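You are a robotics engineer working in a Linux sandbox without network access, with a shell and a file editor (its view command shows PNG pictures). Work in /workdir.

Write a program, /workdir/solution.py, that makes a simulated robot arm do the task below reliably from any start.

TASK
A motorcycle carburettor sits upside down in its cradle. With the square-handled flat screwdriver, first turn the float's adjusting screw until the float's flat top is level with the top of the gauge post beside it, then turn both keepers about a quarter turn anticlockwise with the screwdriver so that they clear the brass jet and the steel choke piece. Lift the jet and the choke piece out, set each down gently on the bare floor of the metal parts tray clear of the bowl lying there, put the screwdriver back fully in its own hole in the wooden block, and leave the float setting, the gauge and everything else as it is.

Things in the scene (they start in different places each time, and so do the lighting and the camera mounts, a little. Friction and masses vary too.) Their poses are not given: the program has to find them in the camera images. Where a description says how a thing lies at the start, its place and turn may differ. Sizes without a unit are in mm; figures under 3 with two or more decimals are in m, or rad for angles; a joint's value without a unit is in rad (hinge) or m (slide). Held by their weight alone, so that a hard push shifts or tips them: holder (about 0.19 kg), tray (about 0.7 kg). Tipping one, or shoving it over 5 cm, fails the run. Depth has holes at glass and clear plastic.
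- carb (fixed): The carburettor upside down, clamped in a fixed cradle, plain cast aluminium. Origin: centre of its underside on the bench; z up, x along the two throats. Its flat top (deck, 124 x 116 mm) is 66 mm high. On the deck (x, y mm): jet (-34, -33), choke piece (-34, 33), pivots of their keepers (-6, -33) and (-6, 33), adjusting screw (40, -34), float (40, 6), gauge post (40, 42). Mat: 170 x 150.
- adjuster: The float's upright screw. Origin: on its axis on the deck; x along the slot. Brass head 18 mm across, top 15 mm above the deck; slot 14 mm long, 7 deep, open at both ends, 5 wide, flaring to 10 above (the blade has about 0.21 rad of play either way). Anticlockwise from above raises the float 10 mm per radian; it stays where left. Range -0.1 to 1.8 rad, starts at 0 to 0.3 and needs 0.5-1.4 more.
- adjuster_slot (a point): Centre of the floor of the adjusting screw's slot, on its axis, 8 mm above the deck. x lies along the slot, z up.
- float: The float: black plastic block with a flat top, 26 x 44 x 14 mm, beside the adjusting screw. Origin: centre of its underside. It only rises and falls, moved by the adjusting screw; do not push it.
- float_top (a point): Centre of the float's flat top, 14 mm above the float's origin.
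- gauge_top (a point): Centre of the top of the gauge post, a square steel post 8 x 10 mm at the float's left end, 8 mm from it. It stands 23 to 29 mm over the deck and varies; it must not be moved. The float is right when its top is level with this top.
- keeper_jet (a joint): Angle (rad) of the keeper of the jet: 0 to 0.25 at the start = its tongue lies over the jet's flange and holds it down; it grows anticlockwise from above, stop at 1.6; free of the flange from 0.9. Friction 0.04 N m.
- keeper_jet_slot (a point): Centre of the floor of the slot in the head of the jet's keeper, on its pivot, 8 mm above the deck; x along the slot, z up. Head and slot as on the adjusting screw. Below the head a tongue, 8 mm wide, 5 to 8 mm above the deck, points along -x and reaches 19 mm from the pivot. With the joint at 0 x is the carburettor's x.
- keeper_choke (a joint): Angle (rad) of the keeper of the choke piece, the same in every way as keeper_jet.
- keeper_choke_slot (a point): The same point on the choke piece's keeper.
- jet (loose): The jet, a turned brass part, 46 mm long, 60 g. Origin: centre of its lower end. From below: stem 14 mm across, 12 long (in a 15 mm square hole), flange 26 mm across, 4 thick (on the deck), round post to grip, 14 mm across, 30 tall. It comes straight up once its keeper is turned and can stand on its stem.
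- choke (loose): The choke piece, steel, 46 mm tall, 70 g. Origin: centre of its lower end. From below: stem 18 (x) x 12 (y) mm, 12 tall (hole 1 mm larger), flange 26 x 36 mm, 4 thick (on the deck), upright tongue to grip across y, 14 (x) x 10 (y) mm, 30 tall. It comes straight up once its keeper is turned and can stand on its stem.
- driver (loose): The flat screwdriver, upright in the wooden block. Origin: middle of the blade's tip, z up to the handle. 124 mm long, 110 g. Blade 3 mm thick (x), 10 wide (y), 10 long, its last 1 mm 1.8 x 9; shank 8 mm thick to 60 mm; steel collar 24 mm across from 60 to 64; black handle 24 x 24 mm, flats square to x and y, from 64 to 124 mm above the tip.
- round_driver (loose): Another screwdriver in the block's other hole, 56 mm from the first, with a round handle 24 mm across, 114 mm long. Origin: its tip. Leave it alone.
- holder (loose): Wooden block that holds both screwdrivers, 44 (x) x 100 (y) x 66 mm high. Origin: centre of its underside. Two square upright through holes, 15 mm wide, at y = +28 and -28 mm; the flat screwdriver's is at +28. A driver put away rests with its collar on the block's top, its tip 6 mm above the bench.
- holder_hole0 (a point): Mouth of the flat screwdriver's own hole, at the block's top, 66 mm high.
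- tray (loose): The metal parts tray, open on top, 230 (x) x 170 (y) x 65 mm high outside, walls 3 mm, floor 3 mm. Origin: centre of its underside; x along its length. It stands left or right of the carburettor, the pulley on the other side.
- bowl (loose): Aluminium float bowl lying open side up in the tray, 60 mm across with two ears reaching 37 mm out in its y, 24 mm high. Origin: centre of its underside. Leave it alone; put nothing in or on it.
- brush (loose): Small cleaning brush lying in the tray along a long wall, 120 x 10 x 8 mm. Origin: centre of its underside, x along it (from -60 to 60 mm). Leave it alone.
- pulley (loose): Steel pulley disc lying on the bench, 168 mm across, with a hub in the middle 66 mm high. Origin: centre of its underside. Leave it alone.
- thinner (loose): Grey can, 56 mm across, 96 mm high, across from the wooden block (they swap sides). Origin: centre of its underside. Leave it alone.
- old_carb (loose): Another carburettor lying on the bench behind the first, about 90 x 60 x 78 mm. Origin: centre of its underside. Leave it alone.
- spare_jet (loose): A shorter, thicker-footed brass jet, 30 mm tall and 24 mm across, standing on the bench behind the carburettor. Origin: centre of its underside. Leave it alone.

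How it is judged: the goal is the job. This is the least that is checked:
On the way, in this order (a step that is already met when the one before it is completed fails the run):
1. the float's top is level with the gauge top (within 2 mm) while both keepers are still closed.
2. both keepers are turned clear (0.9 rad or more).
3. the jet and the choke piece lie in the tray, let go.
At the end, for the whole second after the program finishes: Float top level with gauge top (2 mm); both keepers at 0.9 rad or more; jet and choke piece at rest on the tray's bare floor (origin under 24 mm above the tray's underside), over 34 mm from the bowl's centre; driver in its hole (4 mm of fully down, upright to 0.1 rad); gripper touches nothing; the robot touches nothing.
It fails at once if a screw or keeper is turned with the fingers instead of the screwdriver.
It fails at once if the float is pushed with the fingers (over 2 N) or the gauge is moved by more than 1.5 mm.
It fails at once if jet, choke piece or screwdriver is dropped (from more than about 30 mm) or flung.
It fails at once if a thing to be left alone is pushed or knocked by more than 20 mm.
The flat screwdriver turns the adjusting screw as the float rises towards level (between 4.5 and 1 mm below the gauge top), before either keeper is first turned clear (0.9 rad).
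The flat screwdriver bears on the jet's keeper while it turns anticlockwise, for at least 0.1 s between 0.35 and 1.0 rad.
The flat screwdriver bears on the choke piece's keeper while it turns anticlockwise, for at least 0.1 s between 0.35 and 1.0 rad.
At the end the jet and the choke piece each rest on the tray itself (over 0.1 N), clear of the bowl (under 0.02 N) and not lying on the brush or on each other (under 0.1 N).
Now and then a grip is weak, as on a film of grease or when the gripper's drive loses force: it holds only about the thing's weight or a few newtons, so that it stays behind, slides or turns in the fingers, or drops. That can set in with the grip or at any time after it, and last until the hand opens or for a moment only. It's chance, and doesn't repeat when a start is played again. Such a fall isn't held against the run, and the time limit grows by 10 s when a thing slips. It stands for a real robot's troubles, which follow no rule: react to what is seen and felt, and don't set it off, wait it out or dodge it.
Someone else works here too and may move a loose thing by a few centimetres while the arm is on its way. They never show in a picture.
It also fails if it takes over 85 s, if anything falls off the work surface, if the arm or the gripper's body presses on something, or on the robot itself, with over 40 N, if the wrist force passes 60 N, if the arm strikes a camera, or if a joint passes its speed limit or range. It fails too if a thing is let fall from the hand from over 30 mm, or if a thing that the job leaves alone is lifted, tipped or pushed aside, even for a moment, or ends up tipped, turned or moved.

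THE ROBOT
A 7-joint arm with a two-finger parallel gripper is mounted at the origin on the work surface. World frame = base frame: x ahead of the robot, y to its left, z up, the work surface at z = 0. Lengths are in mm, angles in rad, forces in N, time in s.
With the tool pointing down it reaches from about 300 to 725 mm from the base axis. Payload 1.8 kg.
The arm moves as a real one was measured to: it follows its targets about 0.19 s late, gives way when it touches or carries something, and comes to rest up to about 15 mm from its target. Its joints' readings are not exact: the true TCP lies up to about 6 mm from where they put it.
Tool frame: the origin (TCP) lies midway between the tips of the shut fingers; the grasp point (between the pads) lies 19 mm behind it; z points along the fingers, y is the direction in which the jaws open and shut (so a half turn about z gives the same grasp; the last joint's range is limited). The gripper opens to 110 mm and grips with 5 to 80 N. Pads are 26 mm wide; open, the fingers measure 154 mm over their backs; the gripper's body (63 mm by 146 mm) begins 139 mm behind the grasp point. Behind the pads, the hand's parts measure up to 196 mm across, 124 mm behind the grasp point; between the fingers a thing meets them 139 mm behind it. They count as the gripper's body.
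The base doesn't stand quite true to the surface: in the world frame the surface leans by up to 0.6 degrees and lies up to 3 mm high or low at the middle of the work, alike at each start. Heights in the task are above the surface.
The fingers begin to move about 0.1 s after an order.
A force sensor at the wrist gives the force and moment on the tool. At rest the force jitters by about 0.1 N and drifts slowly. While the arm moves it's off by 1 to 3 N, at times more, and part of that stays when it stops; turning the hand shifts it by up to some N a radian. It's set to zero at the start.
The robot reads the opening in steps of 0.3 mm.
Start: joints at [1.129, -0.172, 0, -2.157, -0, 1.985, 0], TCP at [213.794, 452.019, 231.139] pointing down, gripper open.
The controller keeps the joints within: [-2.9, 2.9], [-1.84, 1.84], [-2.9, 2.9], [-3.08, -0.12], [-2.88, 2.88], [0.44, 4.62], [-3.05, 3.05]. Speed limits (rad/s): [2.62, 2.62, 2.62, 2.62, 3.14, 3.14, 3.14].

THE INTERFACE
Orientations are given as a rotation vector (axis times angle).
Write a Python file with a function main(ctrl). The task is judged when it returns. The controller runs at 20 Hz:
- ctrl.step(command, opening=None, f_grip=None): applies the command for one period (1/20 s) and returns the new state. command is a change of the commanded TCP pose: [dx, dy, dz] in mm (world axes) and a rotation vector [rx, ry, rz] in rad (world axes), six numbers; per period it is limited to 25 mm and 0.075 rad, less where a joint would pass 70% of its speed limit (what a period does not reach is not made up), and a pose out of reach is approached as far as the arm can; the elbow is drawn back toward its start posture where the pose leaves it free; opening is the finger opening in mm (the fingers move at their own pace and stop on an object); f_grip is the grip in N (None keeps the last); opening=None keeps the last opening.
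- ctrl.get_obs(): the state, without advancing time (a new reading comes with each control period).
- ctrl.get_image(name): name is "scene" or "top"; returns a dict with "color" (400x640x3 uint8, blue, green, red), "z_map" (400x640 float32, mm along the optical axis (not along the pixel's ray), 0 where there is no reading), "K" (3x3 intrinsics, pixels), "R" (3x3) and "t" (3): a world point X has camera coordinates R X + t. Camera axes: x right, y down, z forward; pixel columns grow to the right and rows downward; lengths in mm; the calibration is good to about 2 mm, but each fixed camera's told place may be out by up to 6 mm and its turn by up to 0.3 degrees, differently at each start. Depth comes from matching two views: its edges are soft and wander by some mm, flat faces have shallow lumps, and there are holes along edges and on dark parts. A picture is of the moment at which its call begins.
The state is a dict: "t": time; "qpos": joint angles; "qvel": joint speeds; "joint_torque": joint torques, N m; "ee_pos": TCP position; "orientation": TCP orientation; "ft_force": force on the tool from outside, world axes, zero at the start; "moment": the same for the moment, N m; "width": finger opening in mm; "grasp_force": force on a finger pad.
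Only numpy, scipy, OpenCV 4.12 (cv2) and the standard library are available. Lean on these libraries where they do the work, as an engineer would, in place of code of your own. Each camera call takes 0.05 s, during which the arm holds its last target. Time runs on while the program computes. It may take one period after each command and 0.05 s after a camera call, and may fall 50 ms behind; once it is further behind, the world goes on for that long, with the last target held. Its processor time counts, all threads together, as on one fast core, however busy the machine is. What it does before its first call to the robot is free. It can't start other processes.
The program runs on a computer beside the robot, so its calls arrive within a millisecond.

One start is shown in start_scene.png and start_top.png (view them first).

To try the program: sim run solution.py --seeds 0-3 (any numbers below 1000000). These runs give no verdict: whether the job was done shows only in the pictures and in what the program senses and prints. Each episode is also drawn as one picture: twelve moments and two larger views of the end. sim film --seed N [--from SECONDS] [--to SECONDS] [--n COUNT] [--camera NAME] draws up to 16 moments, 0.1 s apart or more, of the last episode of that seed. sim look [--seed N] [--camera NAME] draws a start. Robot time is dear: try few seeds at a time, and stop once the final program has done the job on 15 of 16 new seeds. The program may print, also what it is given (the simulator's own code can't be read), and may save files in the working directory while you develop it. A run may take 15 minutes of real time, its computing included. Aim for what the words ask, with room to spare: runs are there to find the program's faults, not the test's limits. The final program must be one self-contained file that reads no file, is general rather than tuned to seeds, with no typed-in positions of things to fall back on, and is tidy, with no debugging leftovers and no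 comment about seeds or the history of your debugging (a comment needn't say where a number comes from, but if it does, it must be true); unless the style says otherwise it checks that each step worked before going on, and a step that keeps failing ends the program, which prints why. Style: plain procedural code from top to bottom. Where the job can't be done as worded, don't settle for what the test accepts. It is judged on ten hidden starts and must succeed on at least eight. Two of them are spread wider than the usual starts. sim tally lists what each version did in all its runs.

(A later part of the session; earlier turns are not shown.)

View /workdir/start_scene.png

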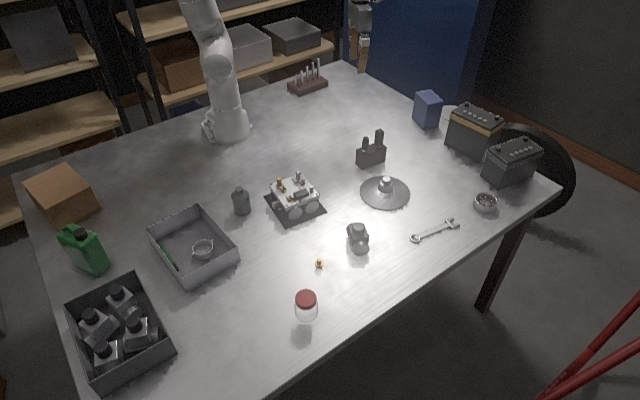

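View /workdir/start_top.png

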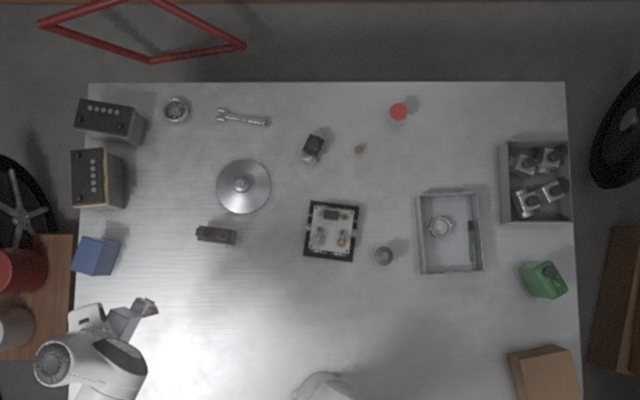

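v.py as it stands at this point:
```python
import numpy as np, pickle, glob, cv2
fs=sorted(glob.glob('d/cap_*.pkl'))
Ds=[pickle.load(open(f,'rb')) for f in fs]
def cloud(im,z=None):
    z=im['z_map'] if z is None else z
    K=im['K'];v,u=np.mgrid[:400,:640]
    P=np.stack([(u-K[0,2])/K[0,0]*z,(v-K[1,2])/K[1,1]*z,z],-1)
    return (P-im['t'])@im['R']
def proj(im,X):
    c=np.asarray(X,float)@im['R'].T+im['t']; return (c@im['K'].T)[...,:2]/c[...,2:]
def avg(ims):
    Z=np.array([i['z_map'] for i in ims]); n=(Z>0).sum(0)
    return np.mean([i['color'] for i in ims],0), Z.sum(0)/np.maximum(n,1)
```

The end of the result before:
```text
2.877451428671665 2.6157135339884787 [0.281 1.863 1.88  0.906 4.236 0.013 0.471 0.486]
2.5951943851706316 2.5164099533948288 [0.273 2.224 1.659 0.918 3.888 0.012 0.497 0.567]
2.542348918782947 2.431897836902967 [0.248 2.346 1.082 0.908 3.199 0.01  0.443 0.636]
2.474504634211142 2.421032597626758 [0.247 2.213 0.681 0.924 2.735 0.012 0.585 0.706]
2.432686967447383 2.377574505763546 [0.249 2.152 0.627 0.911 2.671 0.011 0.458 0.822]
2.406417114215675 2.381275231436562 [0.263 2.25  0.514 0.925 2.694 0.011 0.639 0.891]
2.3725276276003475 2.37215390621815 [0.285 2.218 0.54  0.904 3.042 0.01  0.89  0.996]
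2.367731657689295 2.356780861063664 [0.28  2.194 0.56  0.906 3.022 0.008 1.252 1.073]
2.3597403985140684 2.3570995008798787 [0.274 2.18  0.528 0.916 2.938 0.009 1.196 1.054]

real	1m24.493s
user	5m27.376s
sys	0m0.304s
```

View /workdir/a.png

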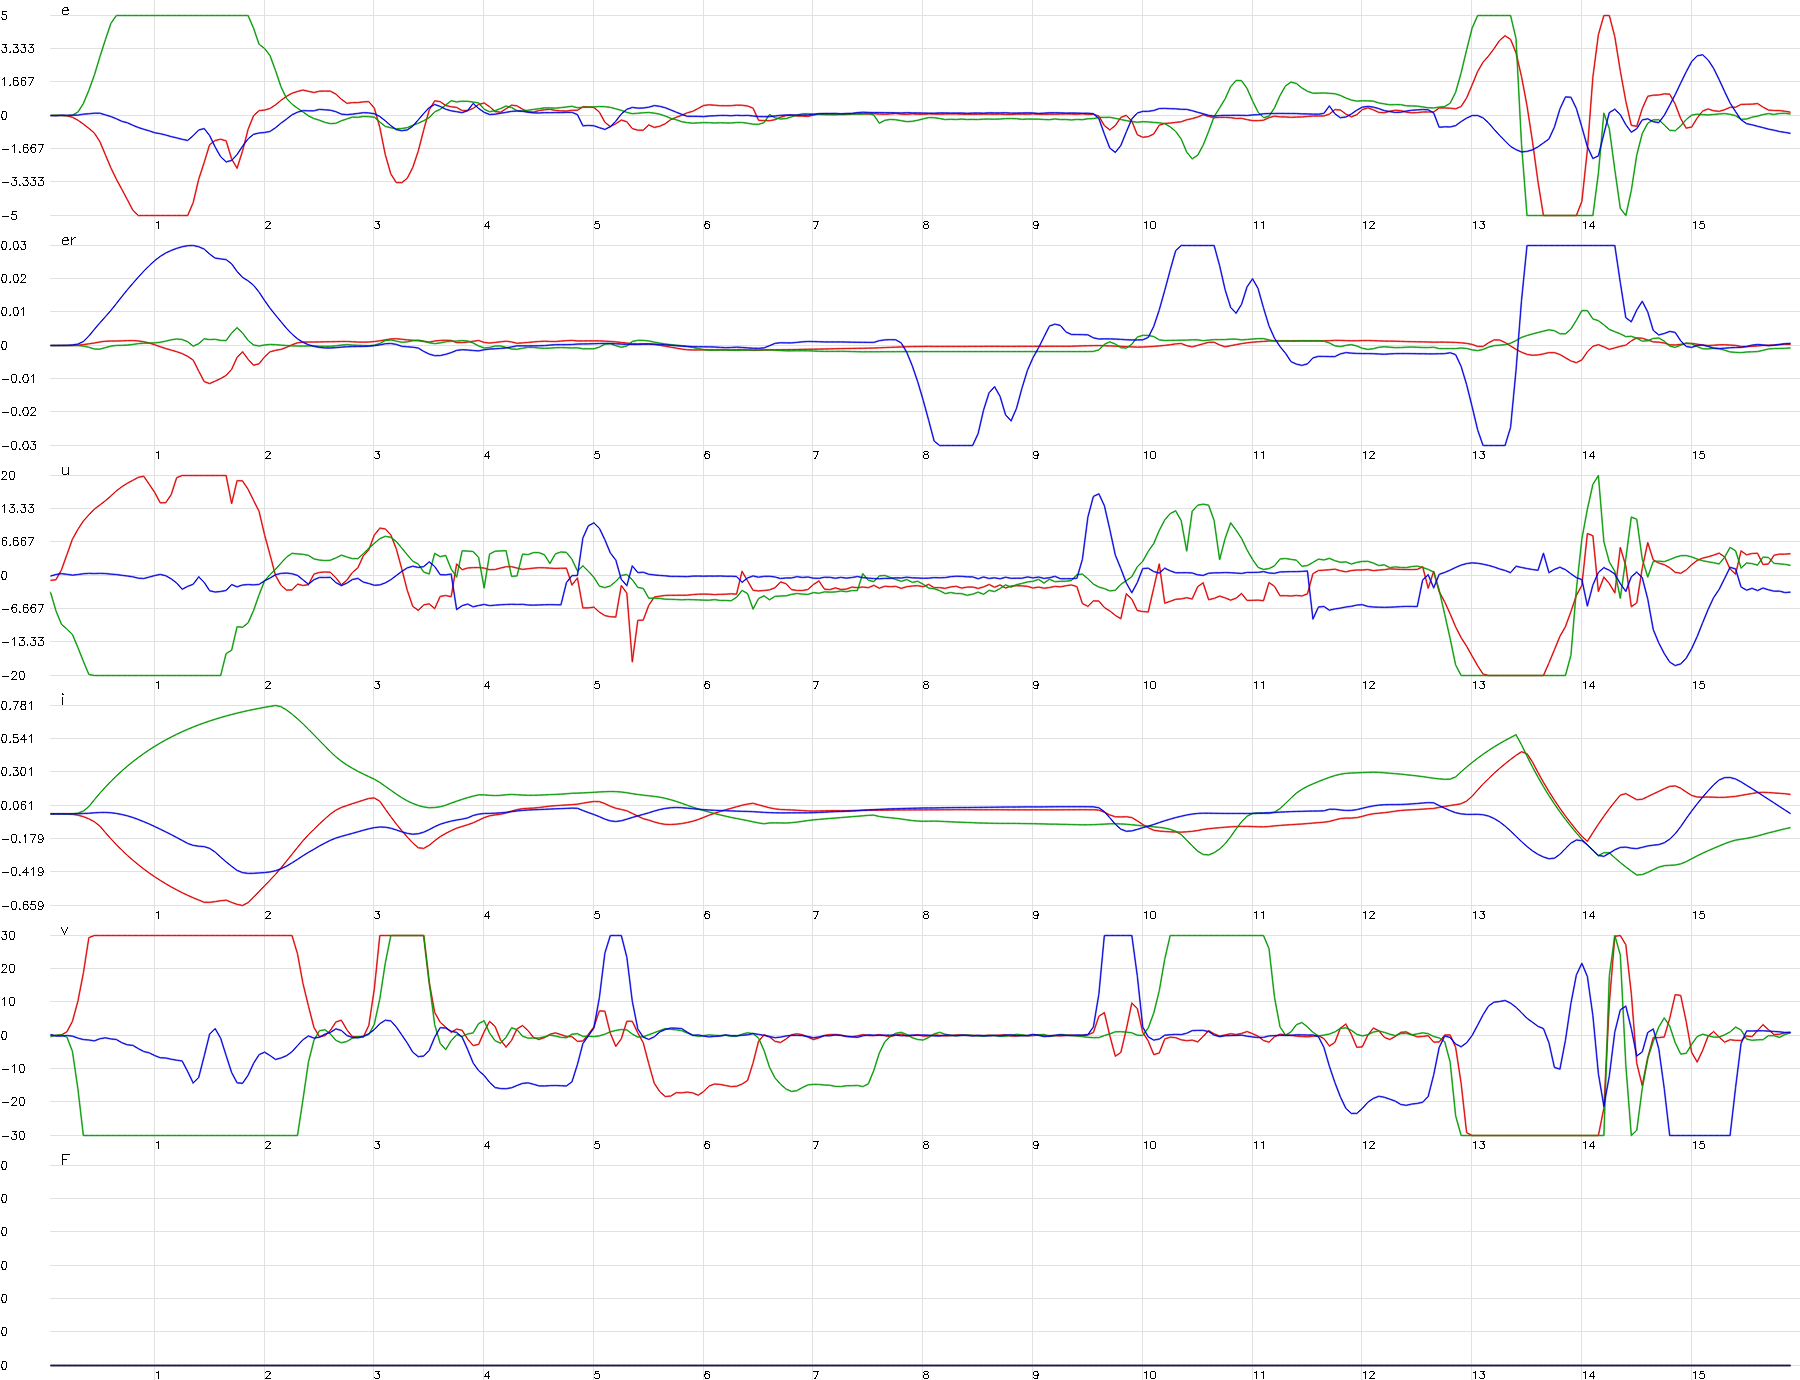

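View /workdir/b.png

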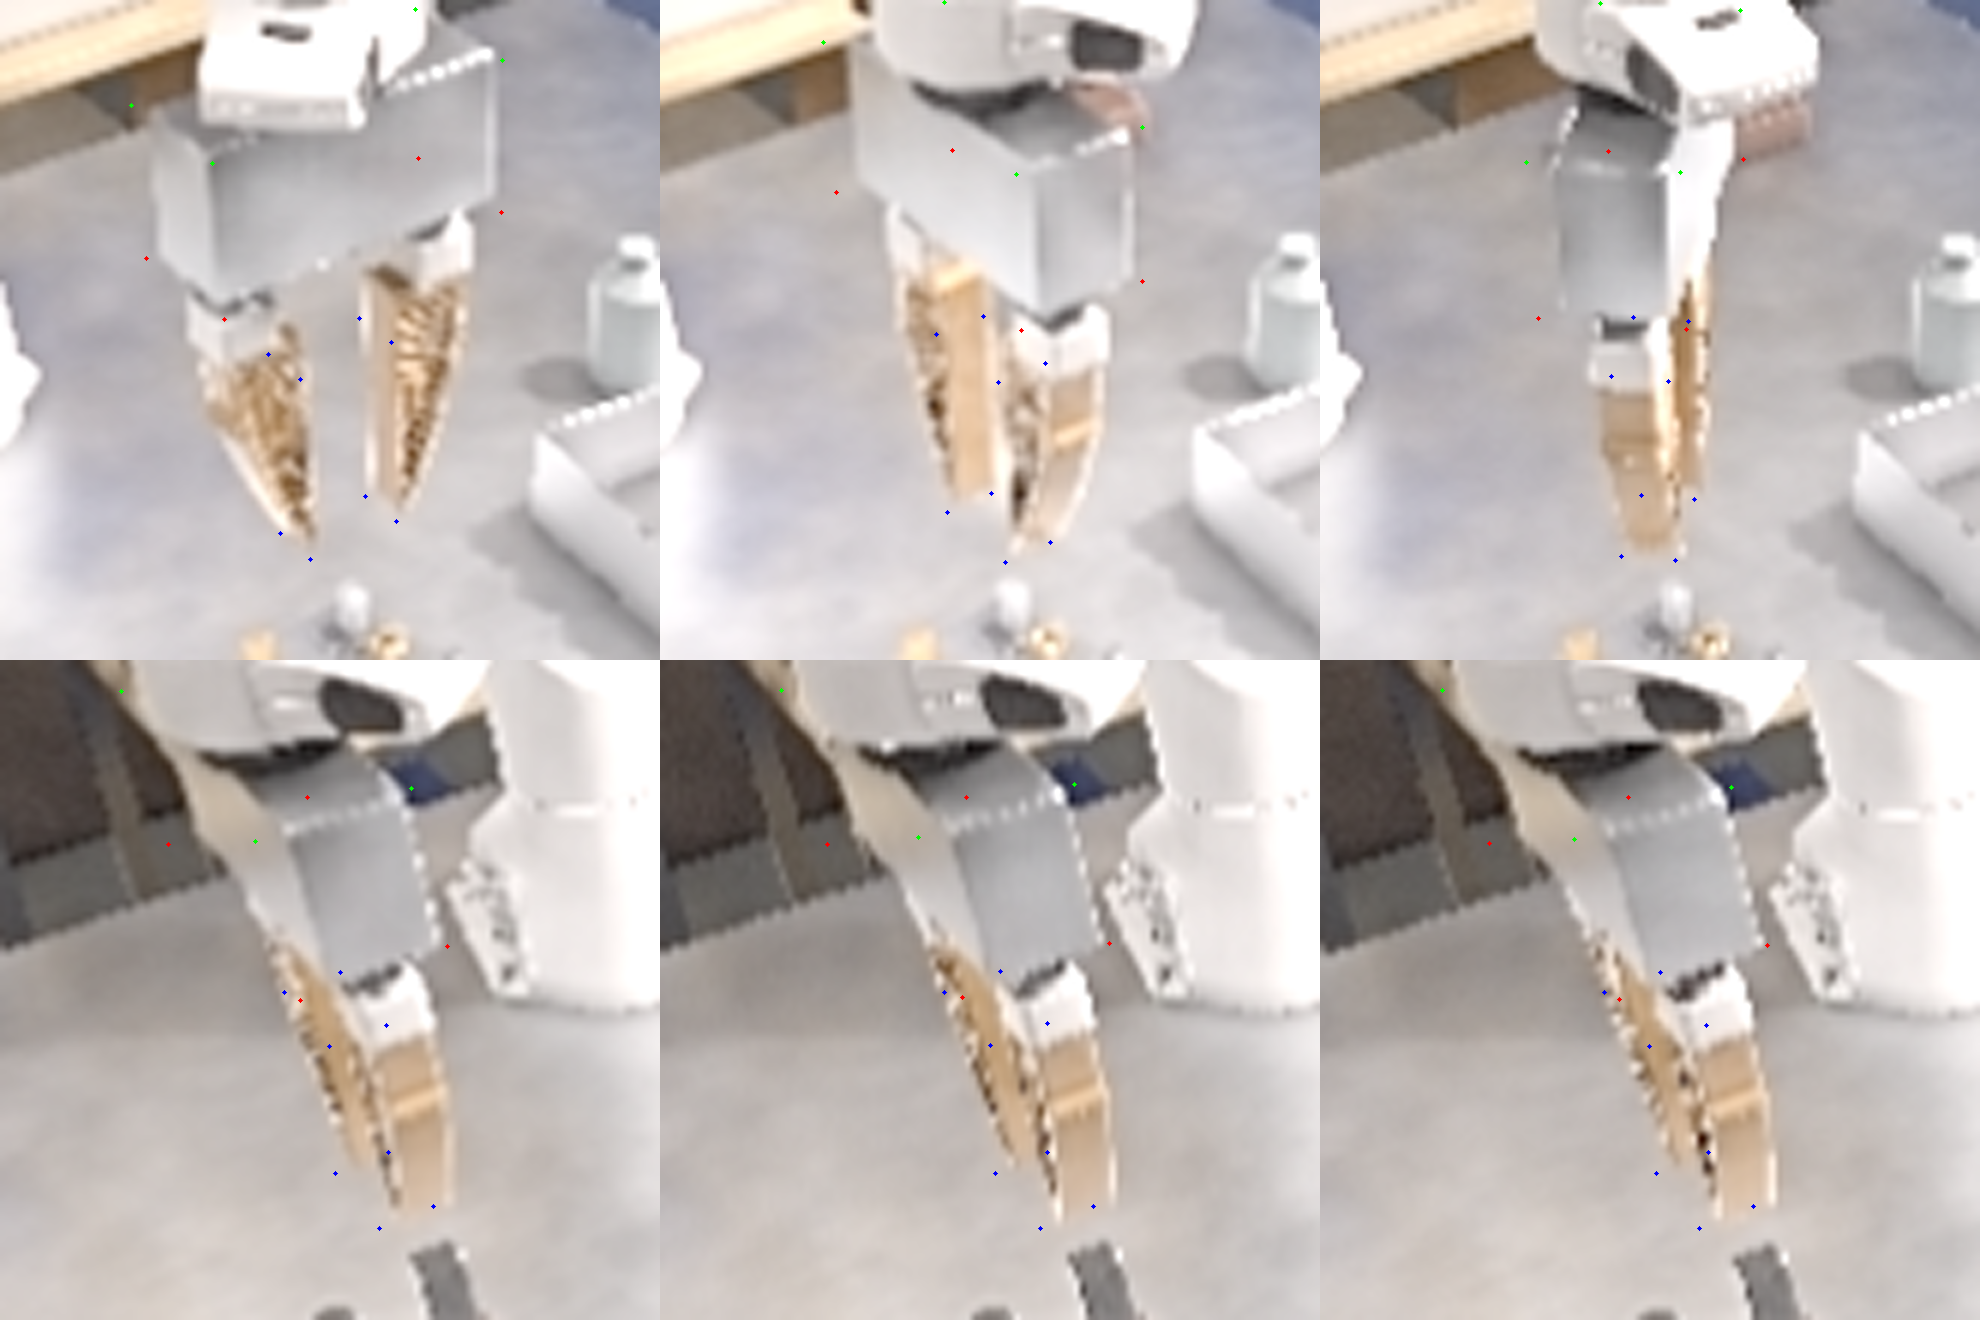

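```bash
cd /workdir; cat > per.py <<'E'
import cv2
import numpy as np
from scipy.spatial.transform import Rotation

# ---------------------------------------------------------------- shapes (mm)

def box(size_x, size_y, bottom, top, x=0.0, y=0.0):
    """Lower and upper corner of an upright box."""
    return np.array([[x - size_x / 2, y - size_y / 2, bottom],
                     [x + size_x / 2, y + size_y / 2, top]])


DECK = 66.0
CARB_SHAPE = [box(170, 150, 0, 1), box(124, 116, DECK - 8, DECK)]
BLOCK_SHAPE = [box(44, 100, 0, 66), box(19, 19, 70, 118, y=-28)]
HANDLE_SHAPE = [box(24, 24, 70, 130, y=28)]
TRAY_SHAPE = [box(230, 3, 0, 65, y=83.5), box(230, 3, 0, 65, y=-83.5),
              box(3, 170, 0, 65, x=113.5), box(3, 170, 0, 65, x=-113.5)]
HAND_SHAPE = [box(50, 146, 158, 230.5)]

# Height map of the work area
CELL = 4.0
MAP_X = np.arange(180, 860, CELL)
MAP_Y = np.arange(-560, 560, CELL)


def turn(yaw):
    return Rotation.from_euler("z", yaw).as_matrix()


def place(pose, point):
    """World position of a point given in the frame of a pose (x, y, z, yaw)."""
    return pose[:3] + np.asarray(point, float) @ turn(pose[3]).T


def merge(frames):
    depths = np.array([f["z_map"] for f in frames])
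    view = dict(frames[0])
    view["z_map"] = depths.sum(0) / np.maximum((depths > 0).sum(0), 1).astype(np.float32)
    view["color"] = np.mean([f["color"] for f in frames], 0, dtype=np.float32)
    view["eye"] = -view["R"].T @ view["t"]
    return view


def project(view, points):
    """Pixels and depths of world points."""
    cam = (points @ view["R"].T + view["t"]) @ view["K"].T
    return cam[..., :2] / cam[..., 2:], cam[..., 2]


def depth_gap(view, points):
    """How far behind each point the camera sees a surface; NaN without a reading."""
    pixel, depth = project(view, points)
    u, v = np.moveaxis(np.rint(pixel).astype(int), -1, 0)
    rows, cols = view["z_map"].shape
    seen = view["z_map"][v.clip(0, rows - 1), u.clip(0, cols - 1)]
    return np.where((seen > 0) & (u >= 0) & (u < cols) & (v >= 0) & (v < rows), seen - depth, np.nan)


def cloud(view):
    v, u = np.nonzero(view["z_map"])
    rays = np.c_[u, v, np.ones(len(u))] @ np.linalg.inv(view["K"]).T
    return (rays * view["z_map"][v, u, None] - view["t"]) @ view["R"]


def height_map(view):
    """Heights above the bench (NaN where unseen or under the arm) and the bench's plane."""
    points = cloud(view)
    i = np.rint((points[:, 0] - MAP_X[0]) / CELL).astype(int)
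    j = np.rint((points[:, 1] - MAP_Y[0]) / CELL).astype(int)
    keep = (i >= 0) & (i < len(MAP_X)) & (j >= 0) & (j < len(MAP_Y)) & (np.abs(points[:, 2] - 60) < 90)
    points, cells = points[keep], (i * len(MAP_Y) + j)[keep]
    terms = np.c_[points[:, :2], np.ones(len(points))]
    plane = np.array([0, 0, np.median(points[:, 2])])
    for band in (12, 6, 4):
        near = np.abs(points[::7, 2] - terms[::7] @ plane) < band
        plane = np.linalg.lstsq(terms[::7][near], points[::7][near, 2], rcond=None)[0]
    size = len(MAP_X) * len(MAP_Y)
    count = np.bincount(cells, minlength=size)
    total = np.bincount(cells, points[:, 2] - terms @ plane, size)
    heights = np.where(count > 0, total / np.maximum(count, 1), np.nan)
    return heights.reshape(len(MAP_X), len(MAP_Y)).astype(np.float32), plane


def match_heights(heights, plane, relief, radius, yaws):
    """Pose at which relief(x, y) -> (height, weight) fits the map best, and the rms misfit."""
    seen = np.isfinite(heights).astype(np.float32)
    known = np.nan_to_num(heights)
    steps = np.arange(-(radius // CELL), radius // CELL + 1) * CELL
    gx, gy = np.meshgrid(steps, steps, indexing="ij")
    best = (np.inf, None)
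    for yaw in yaws:
        c, s = np.cos(yaw), np.sin(yaw)
        model, weight = (a.astype(np.float32) for a in relief(c * gx + s * gy, c * gy - s * gx))
        model = cv2.GaussianBlur(model, (0, 0), 1.0)
        weight /= weight.sum()
        def spread(image, kernel):
            return cv2.filter2D(image, -1, kernel, borderType=cv2.BORDER_CONSTANT)
        cost = (spread(known ** 2 - seen * UNSEEN ** 2, weight) - 2 * spread(known, weight * model)
                + spread(seen, weight * model ** 2) + UNSEEN ** 2)
        i, j = np.unravel_index(cost.argmin(), cost.shape)
        if cost[i, j] < best[0]:
            x, y = MAP_X[i], MAP_Y[j]
            best = (cost[i, j], np.array([x, y, plane @ [x, y, 1], yaw]))
    return best[1], np.sqrt(best[0])

UNSEEN = 22.0

def inside(x, y, size_x, size_y):
    return (np.abs(x) <= size_x / 2) & (np.abs(y) <= size_y / 2)


def carb_relief(x, y):
    return 68 * inside(x, y, 138, 118), inside(x, y, 180, 160)


def holder_relief(x, y):
    return 66 * inside(x, y, 44, 100) + 52 * inside(x, np.abs(y) - 28, 22, 22), inside(x, y, 76, 132)


def tray_relief(x, y):
    rim = inside(x, y, 235, 175) & ~inside(x, y, 219, 159)
    return 60 * rim + 3, inside(x, y, 254, 194) & ~inside(x, y, 190, 130)


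def outline(shape, pose, eye):
    """Points on the faces, and points and directions of the edges, that look towards the eye."""
    local_eye = (eye - pose[:3]) @ turn(pose[3])
    faces, edges, directions = [], [], []
    for corners in shape:
        size = corners[1] - corners[0]
        front = np.array([local_eye < corners[0], local_eye > corners[1]])
        for axis in range(3):
            a, b = (axis + 1) % 3, (axis + 2) % 3
            for side in np.flatnonzero(front[:, axis]):
                if min(size[a], size[b]) > 15:
                    ticks = [np.linspace(lo + 7, hi - 7, int((hi - lo) // 9)) for lo, hi in corners.T[[a, b]]]
                    grid = np.full((len(ticks[0]) * len(ticks[1]), 3), corners[side, axis])
                    grid[:, a], grid[:, b] = (t.ravel() for t in np.meshgrid(*ticks))
                    faces.append(grid)
            for i, j in np.ndindex(2, 2):
                if size[axis] > 15 and (front[i, a] or front[j, b]):
                    line = np.empty((int(size[axis] // 4), 3))
                    line[:, axis] = np.linspace(corners[0, axis] + 3, corners[1, axis] - 3, len(line))
                    line[:, a], line[:, b] = corners[i, a], corners[j, b]
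                    edges.append(line)
                    directions.append(np.tile(np.eye(3)[axis], (len(line), 1)))
    faces, edges, directions = np.vstack(faces), np.vstack(edges), np.vstack(directions)
    return faces[in_sight(shape, faces, local_eye)], *(a[in_sight(shape, edges, local_eye)] for a in (edges, directions))


def in_sight(shape, points, eye):
    """Which points no box of the shape hides from the eye."""
    free = np.ones(len(points), bool)
    for corners in shape:
        hits = (corners[:, None] + [[[0.2]], [[-0.2]]] - points) / (eye - points + 1e-9)
        free &= np.maximum(hits.min(0).max(1), 0) > hits.max(0).min(1)
    return free


def fit_depth(view, shape, pose, reach, yaws):
    """Slide a shape over the bench to where the depth picture shows it."""
    faces = outline(shape, pose, view["eye"])[0]
    faces = faces[::max(1, len(faces) // 90)]
    steps = np.arange(-reach, reach + 1, 4.0)
    shifts = np.stack(np.meshgrid(steps, steps, [0]), -1).reshape(-1, 3)
    best = (np.inf, None)
    for yaw in yaws:
        gap = depth_gap(view, place(pose + [0, 0, 0, yaw], faces) + shifts[:, None])
        cost = np.nan_to_num(np.abs(gap.clip(-12, 30)), nan=12).mean(1)
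        if cost.min() < best[0]:
            best = (cost.min(), pose + [*shifts[cost.argmin()], yaw])
    return best[1], best[0]


def fit_edges(view, shape, pose, reach, yaws=(0,)):
    """Refine a pose: across the line of sight by the colour edges, along it by the depth."""
    zoom = 4
    faces, edges, directions = outline(shape, pose, view["eye"])
    pixel, depth = project(view, place(pose, edges))
    shown = ~(depth_gap(view, place(pose, edges)) < -45)
    edges, directions = edges[shown], directions[shown]
    origin = np.floor(pixel.min(0)) - reach - 8
    size = (np.ptp(pixel, axis=0) + 2 * reach + 18).astype(int)
    patch = cv2.getRectSubPix(view["color"], size, origin + (size - 1) / 2)
    patch = cv2.resize(np.log(patch + 12), None, fx=zoom, fy=zoom, interpolation=cv2.INTER_CUBIC)
    grad_u, grad_v = (cv2.Sobel(patch, -1, *d, ksize=5, scale=zoom / 128) for d in ((1, 0), (0, 1)))
    steps = np.arange(-int(reach * zoom), int(reach * zoom) + 1)
    shifts = np.stack(np.meshgrid(steps, steps), -1).reshape(-1, 2)
    best = (-np.inf, None, None)
    for yaw in yaws:
        trial = pose + [0, 0, 0, yaw]
        pixel = project(view, place(trial, edges))[0]
        along = project(view, place(trial, edges + directions))[0] - pixel
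        along /= np.linalg.norm(along, axis=1, keepdims=True)
        at = np.rint((pixel - origin + 0.5) * zoom - 0.5).astype(int)
        index = (at + shifts[:, None]) @ [1, patch.shape[1]]
        across = (grad_u.reshape(-1, 3).take(index, 0, mode="clip") * along[:, 1:].astype(np.float32)
                  - grad_v.reshape(-1, 3).take(index, 0, mode="clip") * along[:, :1].astype(np.float32))
        score = (np.einsum("ijk,ijk->ij", across, across) ** 0.35).mean(1)
        if score.max() > best[0]:
            best = (score.max(), shifts[score.argmax()] / zoom, trial)
    _, shift, pose = best
    pose[:3] += np.r_[shift * depth.mean() / view["K"][0, 0], 0] @ view["R"]
    gap = depth_gap(view, place(pose, faces))
    near = np.abs(gap) < 20
    if near.any():
        pose[:3] += (place(pose, faces).mean(0) - view["eye"]) * np.median(gap[near]) / depth.mean()
    return pose, near.mean()
E
cat > t1.py <<'E'
from v import Ds,pickle
from per import *
import time
np.set_printoptions(precision=2,suppress=True,linewidth=150)
def draw(view,shape,pose,r=40,f=5):
    fa,e,_=outline(shape,pose,view['eye']);p=project(view,place(pose,e))[0];c0=np.round(p.mean(0))
    c=cv2.getRectSubPix(view['color'],(2*r+1,2*r+1),c0);c=np.clip((c/np.percentile(c,95))**.7*255,0,255).astype(np.uint8);c=cv2.resize(c,(400,400),interpolation=cv2.INTER_CUBIC);f=400/(2*r+1)
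    for q in ((p-c0+r+.5)*f-.5): cv2.circle(c,tuple((q*16).astype(int)),12,(0,0,255),-1,cv2.LINE_AA,4)
    return c
if __name__=='__main__':
  rows=[]
  for D in Ds:
    t0=time.process_time()
    top=merge(D['top'][:3]);sc=merge(D['scene'][:3]);H,pl=height_map(top);Y=np.arange(-1.5,1.6,.15);row=[];print('plane',pl*[1000,1000,1],height_map(sc)[1]*[1000,1000,1])
    for nm,rel,rad,sh,r in(('carb',carb_relief,124,CARB_SHAPE,42),('hold',holder_relief,80,BLOCK_SHAPE+HANDLE_SHAPE,30),('tray',tray_relief,164,TRAY_SHAPE,60)):
        t1=time.process_time();p,m=match_heights(H,pl,rel,rad,Y);t2=time.process_time()
        p1,k=fit_edges(top,sh,p,2.5,np.arange(-.12,.13,.03));p1,k=fit_edges(top,sh,p1,.75,np.arange(-.02,.021,.005));t3=time.process_time()
        p2,c=fit_depth(sc,sh,p1,48,[-.2,-.1,0,.1,.2]);t4=time.process_time();p2[3]=p1[3];p3,k3=fit_edges(sc,sh,p2,3);p3,k3=fit_edges(sc,sh,p3,1)
        print(nm,round(m,1),p,p1,round(k,2),'|',round(c,1),p2-p1,p3-p1,round(k3,2),np.array([t2-t1,t3-t2,t4-t3,time.process_time()-t4]))
        row+=[draw(top,sh,p1,r),draw(sc,sh,p3,r)]
    rows.append(np.hstack(row[:5]))
  cv2.imwrite('a.png',np.vstack(rows[:4]))
  L,I=pickle.load(open('d/e2.pkl','rb'));L,I1=pickle.load(open('d/e1.pkl','rb'));row=[]
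  for o,ims in I+[(o,[b]) for o,a,b in I1[1:]]:
    sc=merge(ims);R=Rotation.from_rotvec(o['orientation']).as_matrix();p=np.r_[o['ee_pos']-194*R[:,2]-[0,0,194],np.arctan2(R[1,0],R[0,0])]
    p2,c=fit_depth(sc,HAND_SHAPE,p,16,[0]);p3,k=fit_edges(sc,HAND_SHAPE,p2,3);p3,k=fit_edges(sc,HAND_SHAPE,p3,1);print(p,p2-p,p3-p,c,k);row.append(draw(sc,HAND_SHAPE,p3,35))
  cv2.imwrite('b.png',np.vstack([np.hstack(row[:5]),np.hstack(row[5:])]))
E
python3 t1.py
```

View /workdir/a.png

View /workdir/b.png

```text
plane [-5.66 -1.01  8.29] [-8.75  3.73  5.5 ]
carb 10.2 [472.    32.     5.59   0.15] [475.5   32.8    8.15   0.1 ] 0.91 | 9.0 [4. 0. 0. 0.] [-6.26  3.03 -4.51  0.  ] 0.69 [0.44 0.07 0.02 0.02]
hold 14.4 [ 376.   -304.      6.47   -0.  ] [ 375.26 -301.96    9.18   -0.07] 0.8 | 6.4 [-8.  8.  0.  0.] [ -7.08   2.92 -10.06   0.  ] 0.85 [0.2  0.05 0.02 0.02]
tray 13.9 [464.   340.     5.32  -0.15] [462.38 336.38  -2.11  -0.1 ] 0.89 | 4.1 [-8.  4.  0.  0.] [-7.76  5.67  4.9   0.  ] 0.99 [0.15 0.16 0.02 0.04]
plane [-8.27  0.04  5.02] [-13.37   2.6   17.23]
carb 10.8 [472.    28.     1.11  -0.  ] [472.54  27.94   3.96  -0.  ] 0.93 | 10.0 [16. -4.  0.  0.] [ 7.64 -1.96  8.94  0.  ] 0.8 [0.44 0.07 0.02 0.02]
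hold 15.0 [396.   376.     1.76   0.15] [397.37 375.43   4.1    0.17] 0.83 | 9.0 [-4.  0.  0.  0.] [-4.1  -1.71  5.05  0.  ] 0.71 [0.2  0.06 0.02 0.01]
tray 12.9 [576.   324.     0.27  -0.15] [576.92 317.09  -1.37  -0.14] 0.79 | 4.9 [-8.  0.  0.  0.] [-9.87  1.63  7.83  0.  ] 0.99 [0.18 0.18 0.02 0.04]
plane [-8.97 -5.59  3.66] [-7.93 -2.94 -0.25]
carb 10.4 [560.    20.    -1.48  -0.15] [561.93  17.79   1.75  -0.21] 0.82 | 8.6 [ 8. -4.  0.  0.] [-0.48  3.12 -4.09  0.  ] 0.73 [0.45 0.08 0.02 0.02]
hold 12.5 [484.  324.   -2.5  -0. ] [483.27 323.16  -2.11  -0.07] 0.81 | 7.3 [-8.  4.  0.  0.] [-3.86  7.07 -7.56  0.  ] 0.92 [0.2  0.07 0.02 0.02]
tray 12.5 [ 500.  -184.     0.2   -0. ] [ 496.85 -182.09   -7.71    0.02] 0.83 | 4.6 [0. 8. 0. 0.] [-1.11  6.05  0.24  0.  ] 0.99 [0.16 0.15 0.02 0.04]
plane [-8.98  2.89 -2.31] [-7.63  1.36  0.05]
carb 11.4 [576.   -40.    -7.6    0.15] [578.03 -35.48  -5.24   0.08] 0.8 | 6.3 [ 20. -24.   0.   0.] [12.96 -9.    2.03  0.  ] 0.77 [0.45 0.08 0.02 0.02]
hold 12.4 [ 412.   -224.     -6.66   -0.15] [ 412.07 -221.17   -6.97   -0.07] 0.84 | 6.7 [ 4. -4.  0.  0.] [ 3.58 -8.74  0.26  0.  ] 0.74 [0.21 0.06 0.02 0.01]
tray 13.2 [ 604.   -284.     -8.56    0.15] [ 599.11 -279.75  -15.1     0.12] 0.91 | 4.2 [ 4. -8.  0.  0.] [ 3.76 -8.55  6.38  0.  ] 0.99 [0.16 0.15 0.02 0.04]
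plane [-8.95 -2.35  5.29] [-11.87  -4.17   6.75]
carb 10.1 [484.   -64.     1.11  -0.15] [486.04 -66.16   2.87  -0.22] 0.82 | 6.0 [ 8. -8.  0.  0.] [ 1.22 -4.65  0.38  0.  ] 0.72 [0.44 0.06 0.02 0.02]
hold 14.5 [492.   404.    -0.06  -0.  ] [491.32 403.43  -0.66  -0.07] 0.93 | 6.0 [-8.  0.  0.  0.] [-6.14  1.16 -2.65  0.  ] 0.89 [0.2  0.05 0.02 0.01]
tray 13.6 [ 444.   -284.      1.99   -0.  ] [ 444.72 -280.13    3.13   -0.03] 0.86 | 5.9 [ 0. -4.  0.  0.] [ 2.48 -2.45 -3.05  0.  ] 0.97 [0.17 0.15 0.02 0.04]
plane [-10.35  -1.83  -0.92] [-11.61  -0.59  12.64]
carb 11.3 [636.   116.    -7.71  -0.15] [636.4  113.57  -5.61  -0.17] 0.8 | 11.3 [ 4. -8.  0.  0.] [ 4.09 -3.11 14.29  0.  ] 0.71 [0.45 0.08 0.02 0.02]
hold 14.2 [ 312.   -392.     -3.43   -0.  ] [ 311.31 -390.31   -2.48   -0.06] 0.94 | 6.5 [4. 0. 0. 0.] [ 5.12 -1.86  9.28  0.  ] 0.87 [0.18 0.06 0.02 0.02]
tray 13.7 [480.   312.    -6.46  -0.15] [479.27 319.66  -7.64  -0.12] 0.5 | 5.8 [  0. -12.   0.   0.] [ -0.24 -11.89  12.98   0.  ] 0.95 [0.18 0.15 0.02 0.04]
[520.2    0.74 220.8    0.  ] [-4.  4.  0.  0.] [-3.43  3.63  0.36  0.  ] 6.2128390269562415 0.6612903225806451
[ 419.51 -300.52  219.74    1.57] [-4.  8.  0.  0.] [-0.41  5.54 -1.53  0.  ] 9.200944392202107 0.6370967741935484
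[520.47  -0.02 219.49   1.57] [-4.  8.  0.  0.] [-4.61  5.28 -0.77  0.  ] 7.631368111797978 0.657258064516129
[ 418.87 -298.55  219.82    1.58] [4. 8. 0. 0.] [-1.25  5.61 -0.24  0.  ] 9.284226470795991 0.6411290322580645
[520.54  -0.64 220.16   0.78] [-8.  8.  0.  0.] [-3.45  3.25 -1.46  0.  ] 9.115433996664057 0.5403225806451613
[ 418.06 -300.63  220.63    1.57] [4. 8. 0. 0.] [ 2.43  5.55 -4.66  0.  ] 9.848673218916668 0.6169354838709677
[445.66 295.47 200.9    1.56] [-4.  0.  0.  0.] [-1.94  0.26  7.71  0.  ] 8.025179983370052 0.6774193548387096
[514.07  -1.08 200.75   0.01] [-4.  4.  0.  0.] [-4.28  1.23  6.59  0.  ] 7.883338665434134 0.5887096774193549
[520.21  -2.   203.2    1.49] [-4.  0.  0.  0.] [-5.2   0.22  6.58  0.  ] 9.24223301743549 0.6895161290322581
[ 396.07 -325.52  200.36    1.56] [0. 4. 0. 0.] [-3.3   2.97  8.56  0.  ] 10.512855741436947 0.5443548387096774
```

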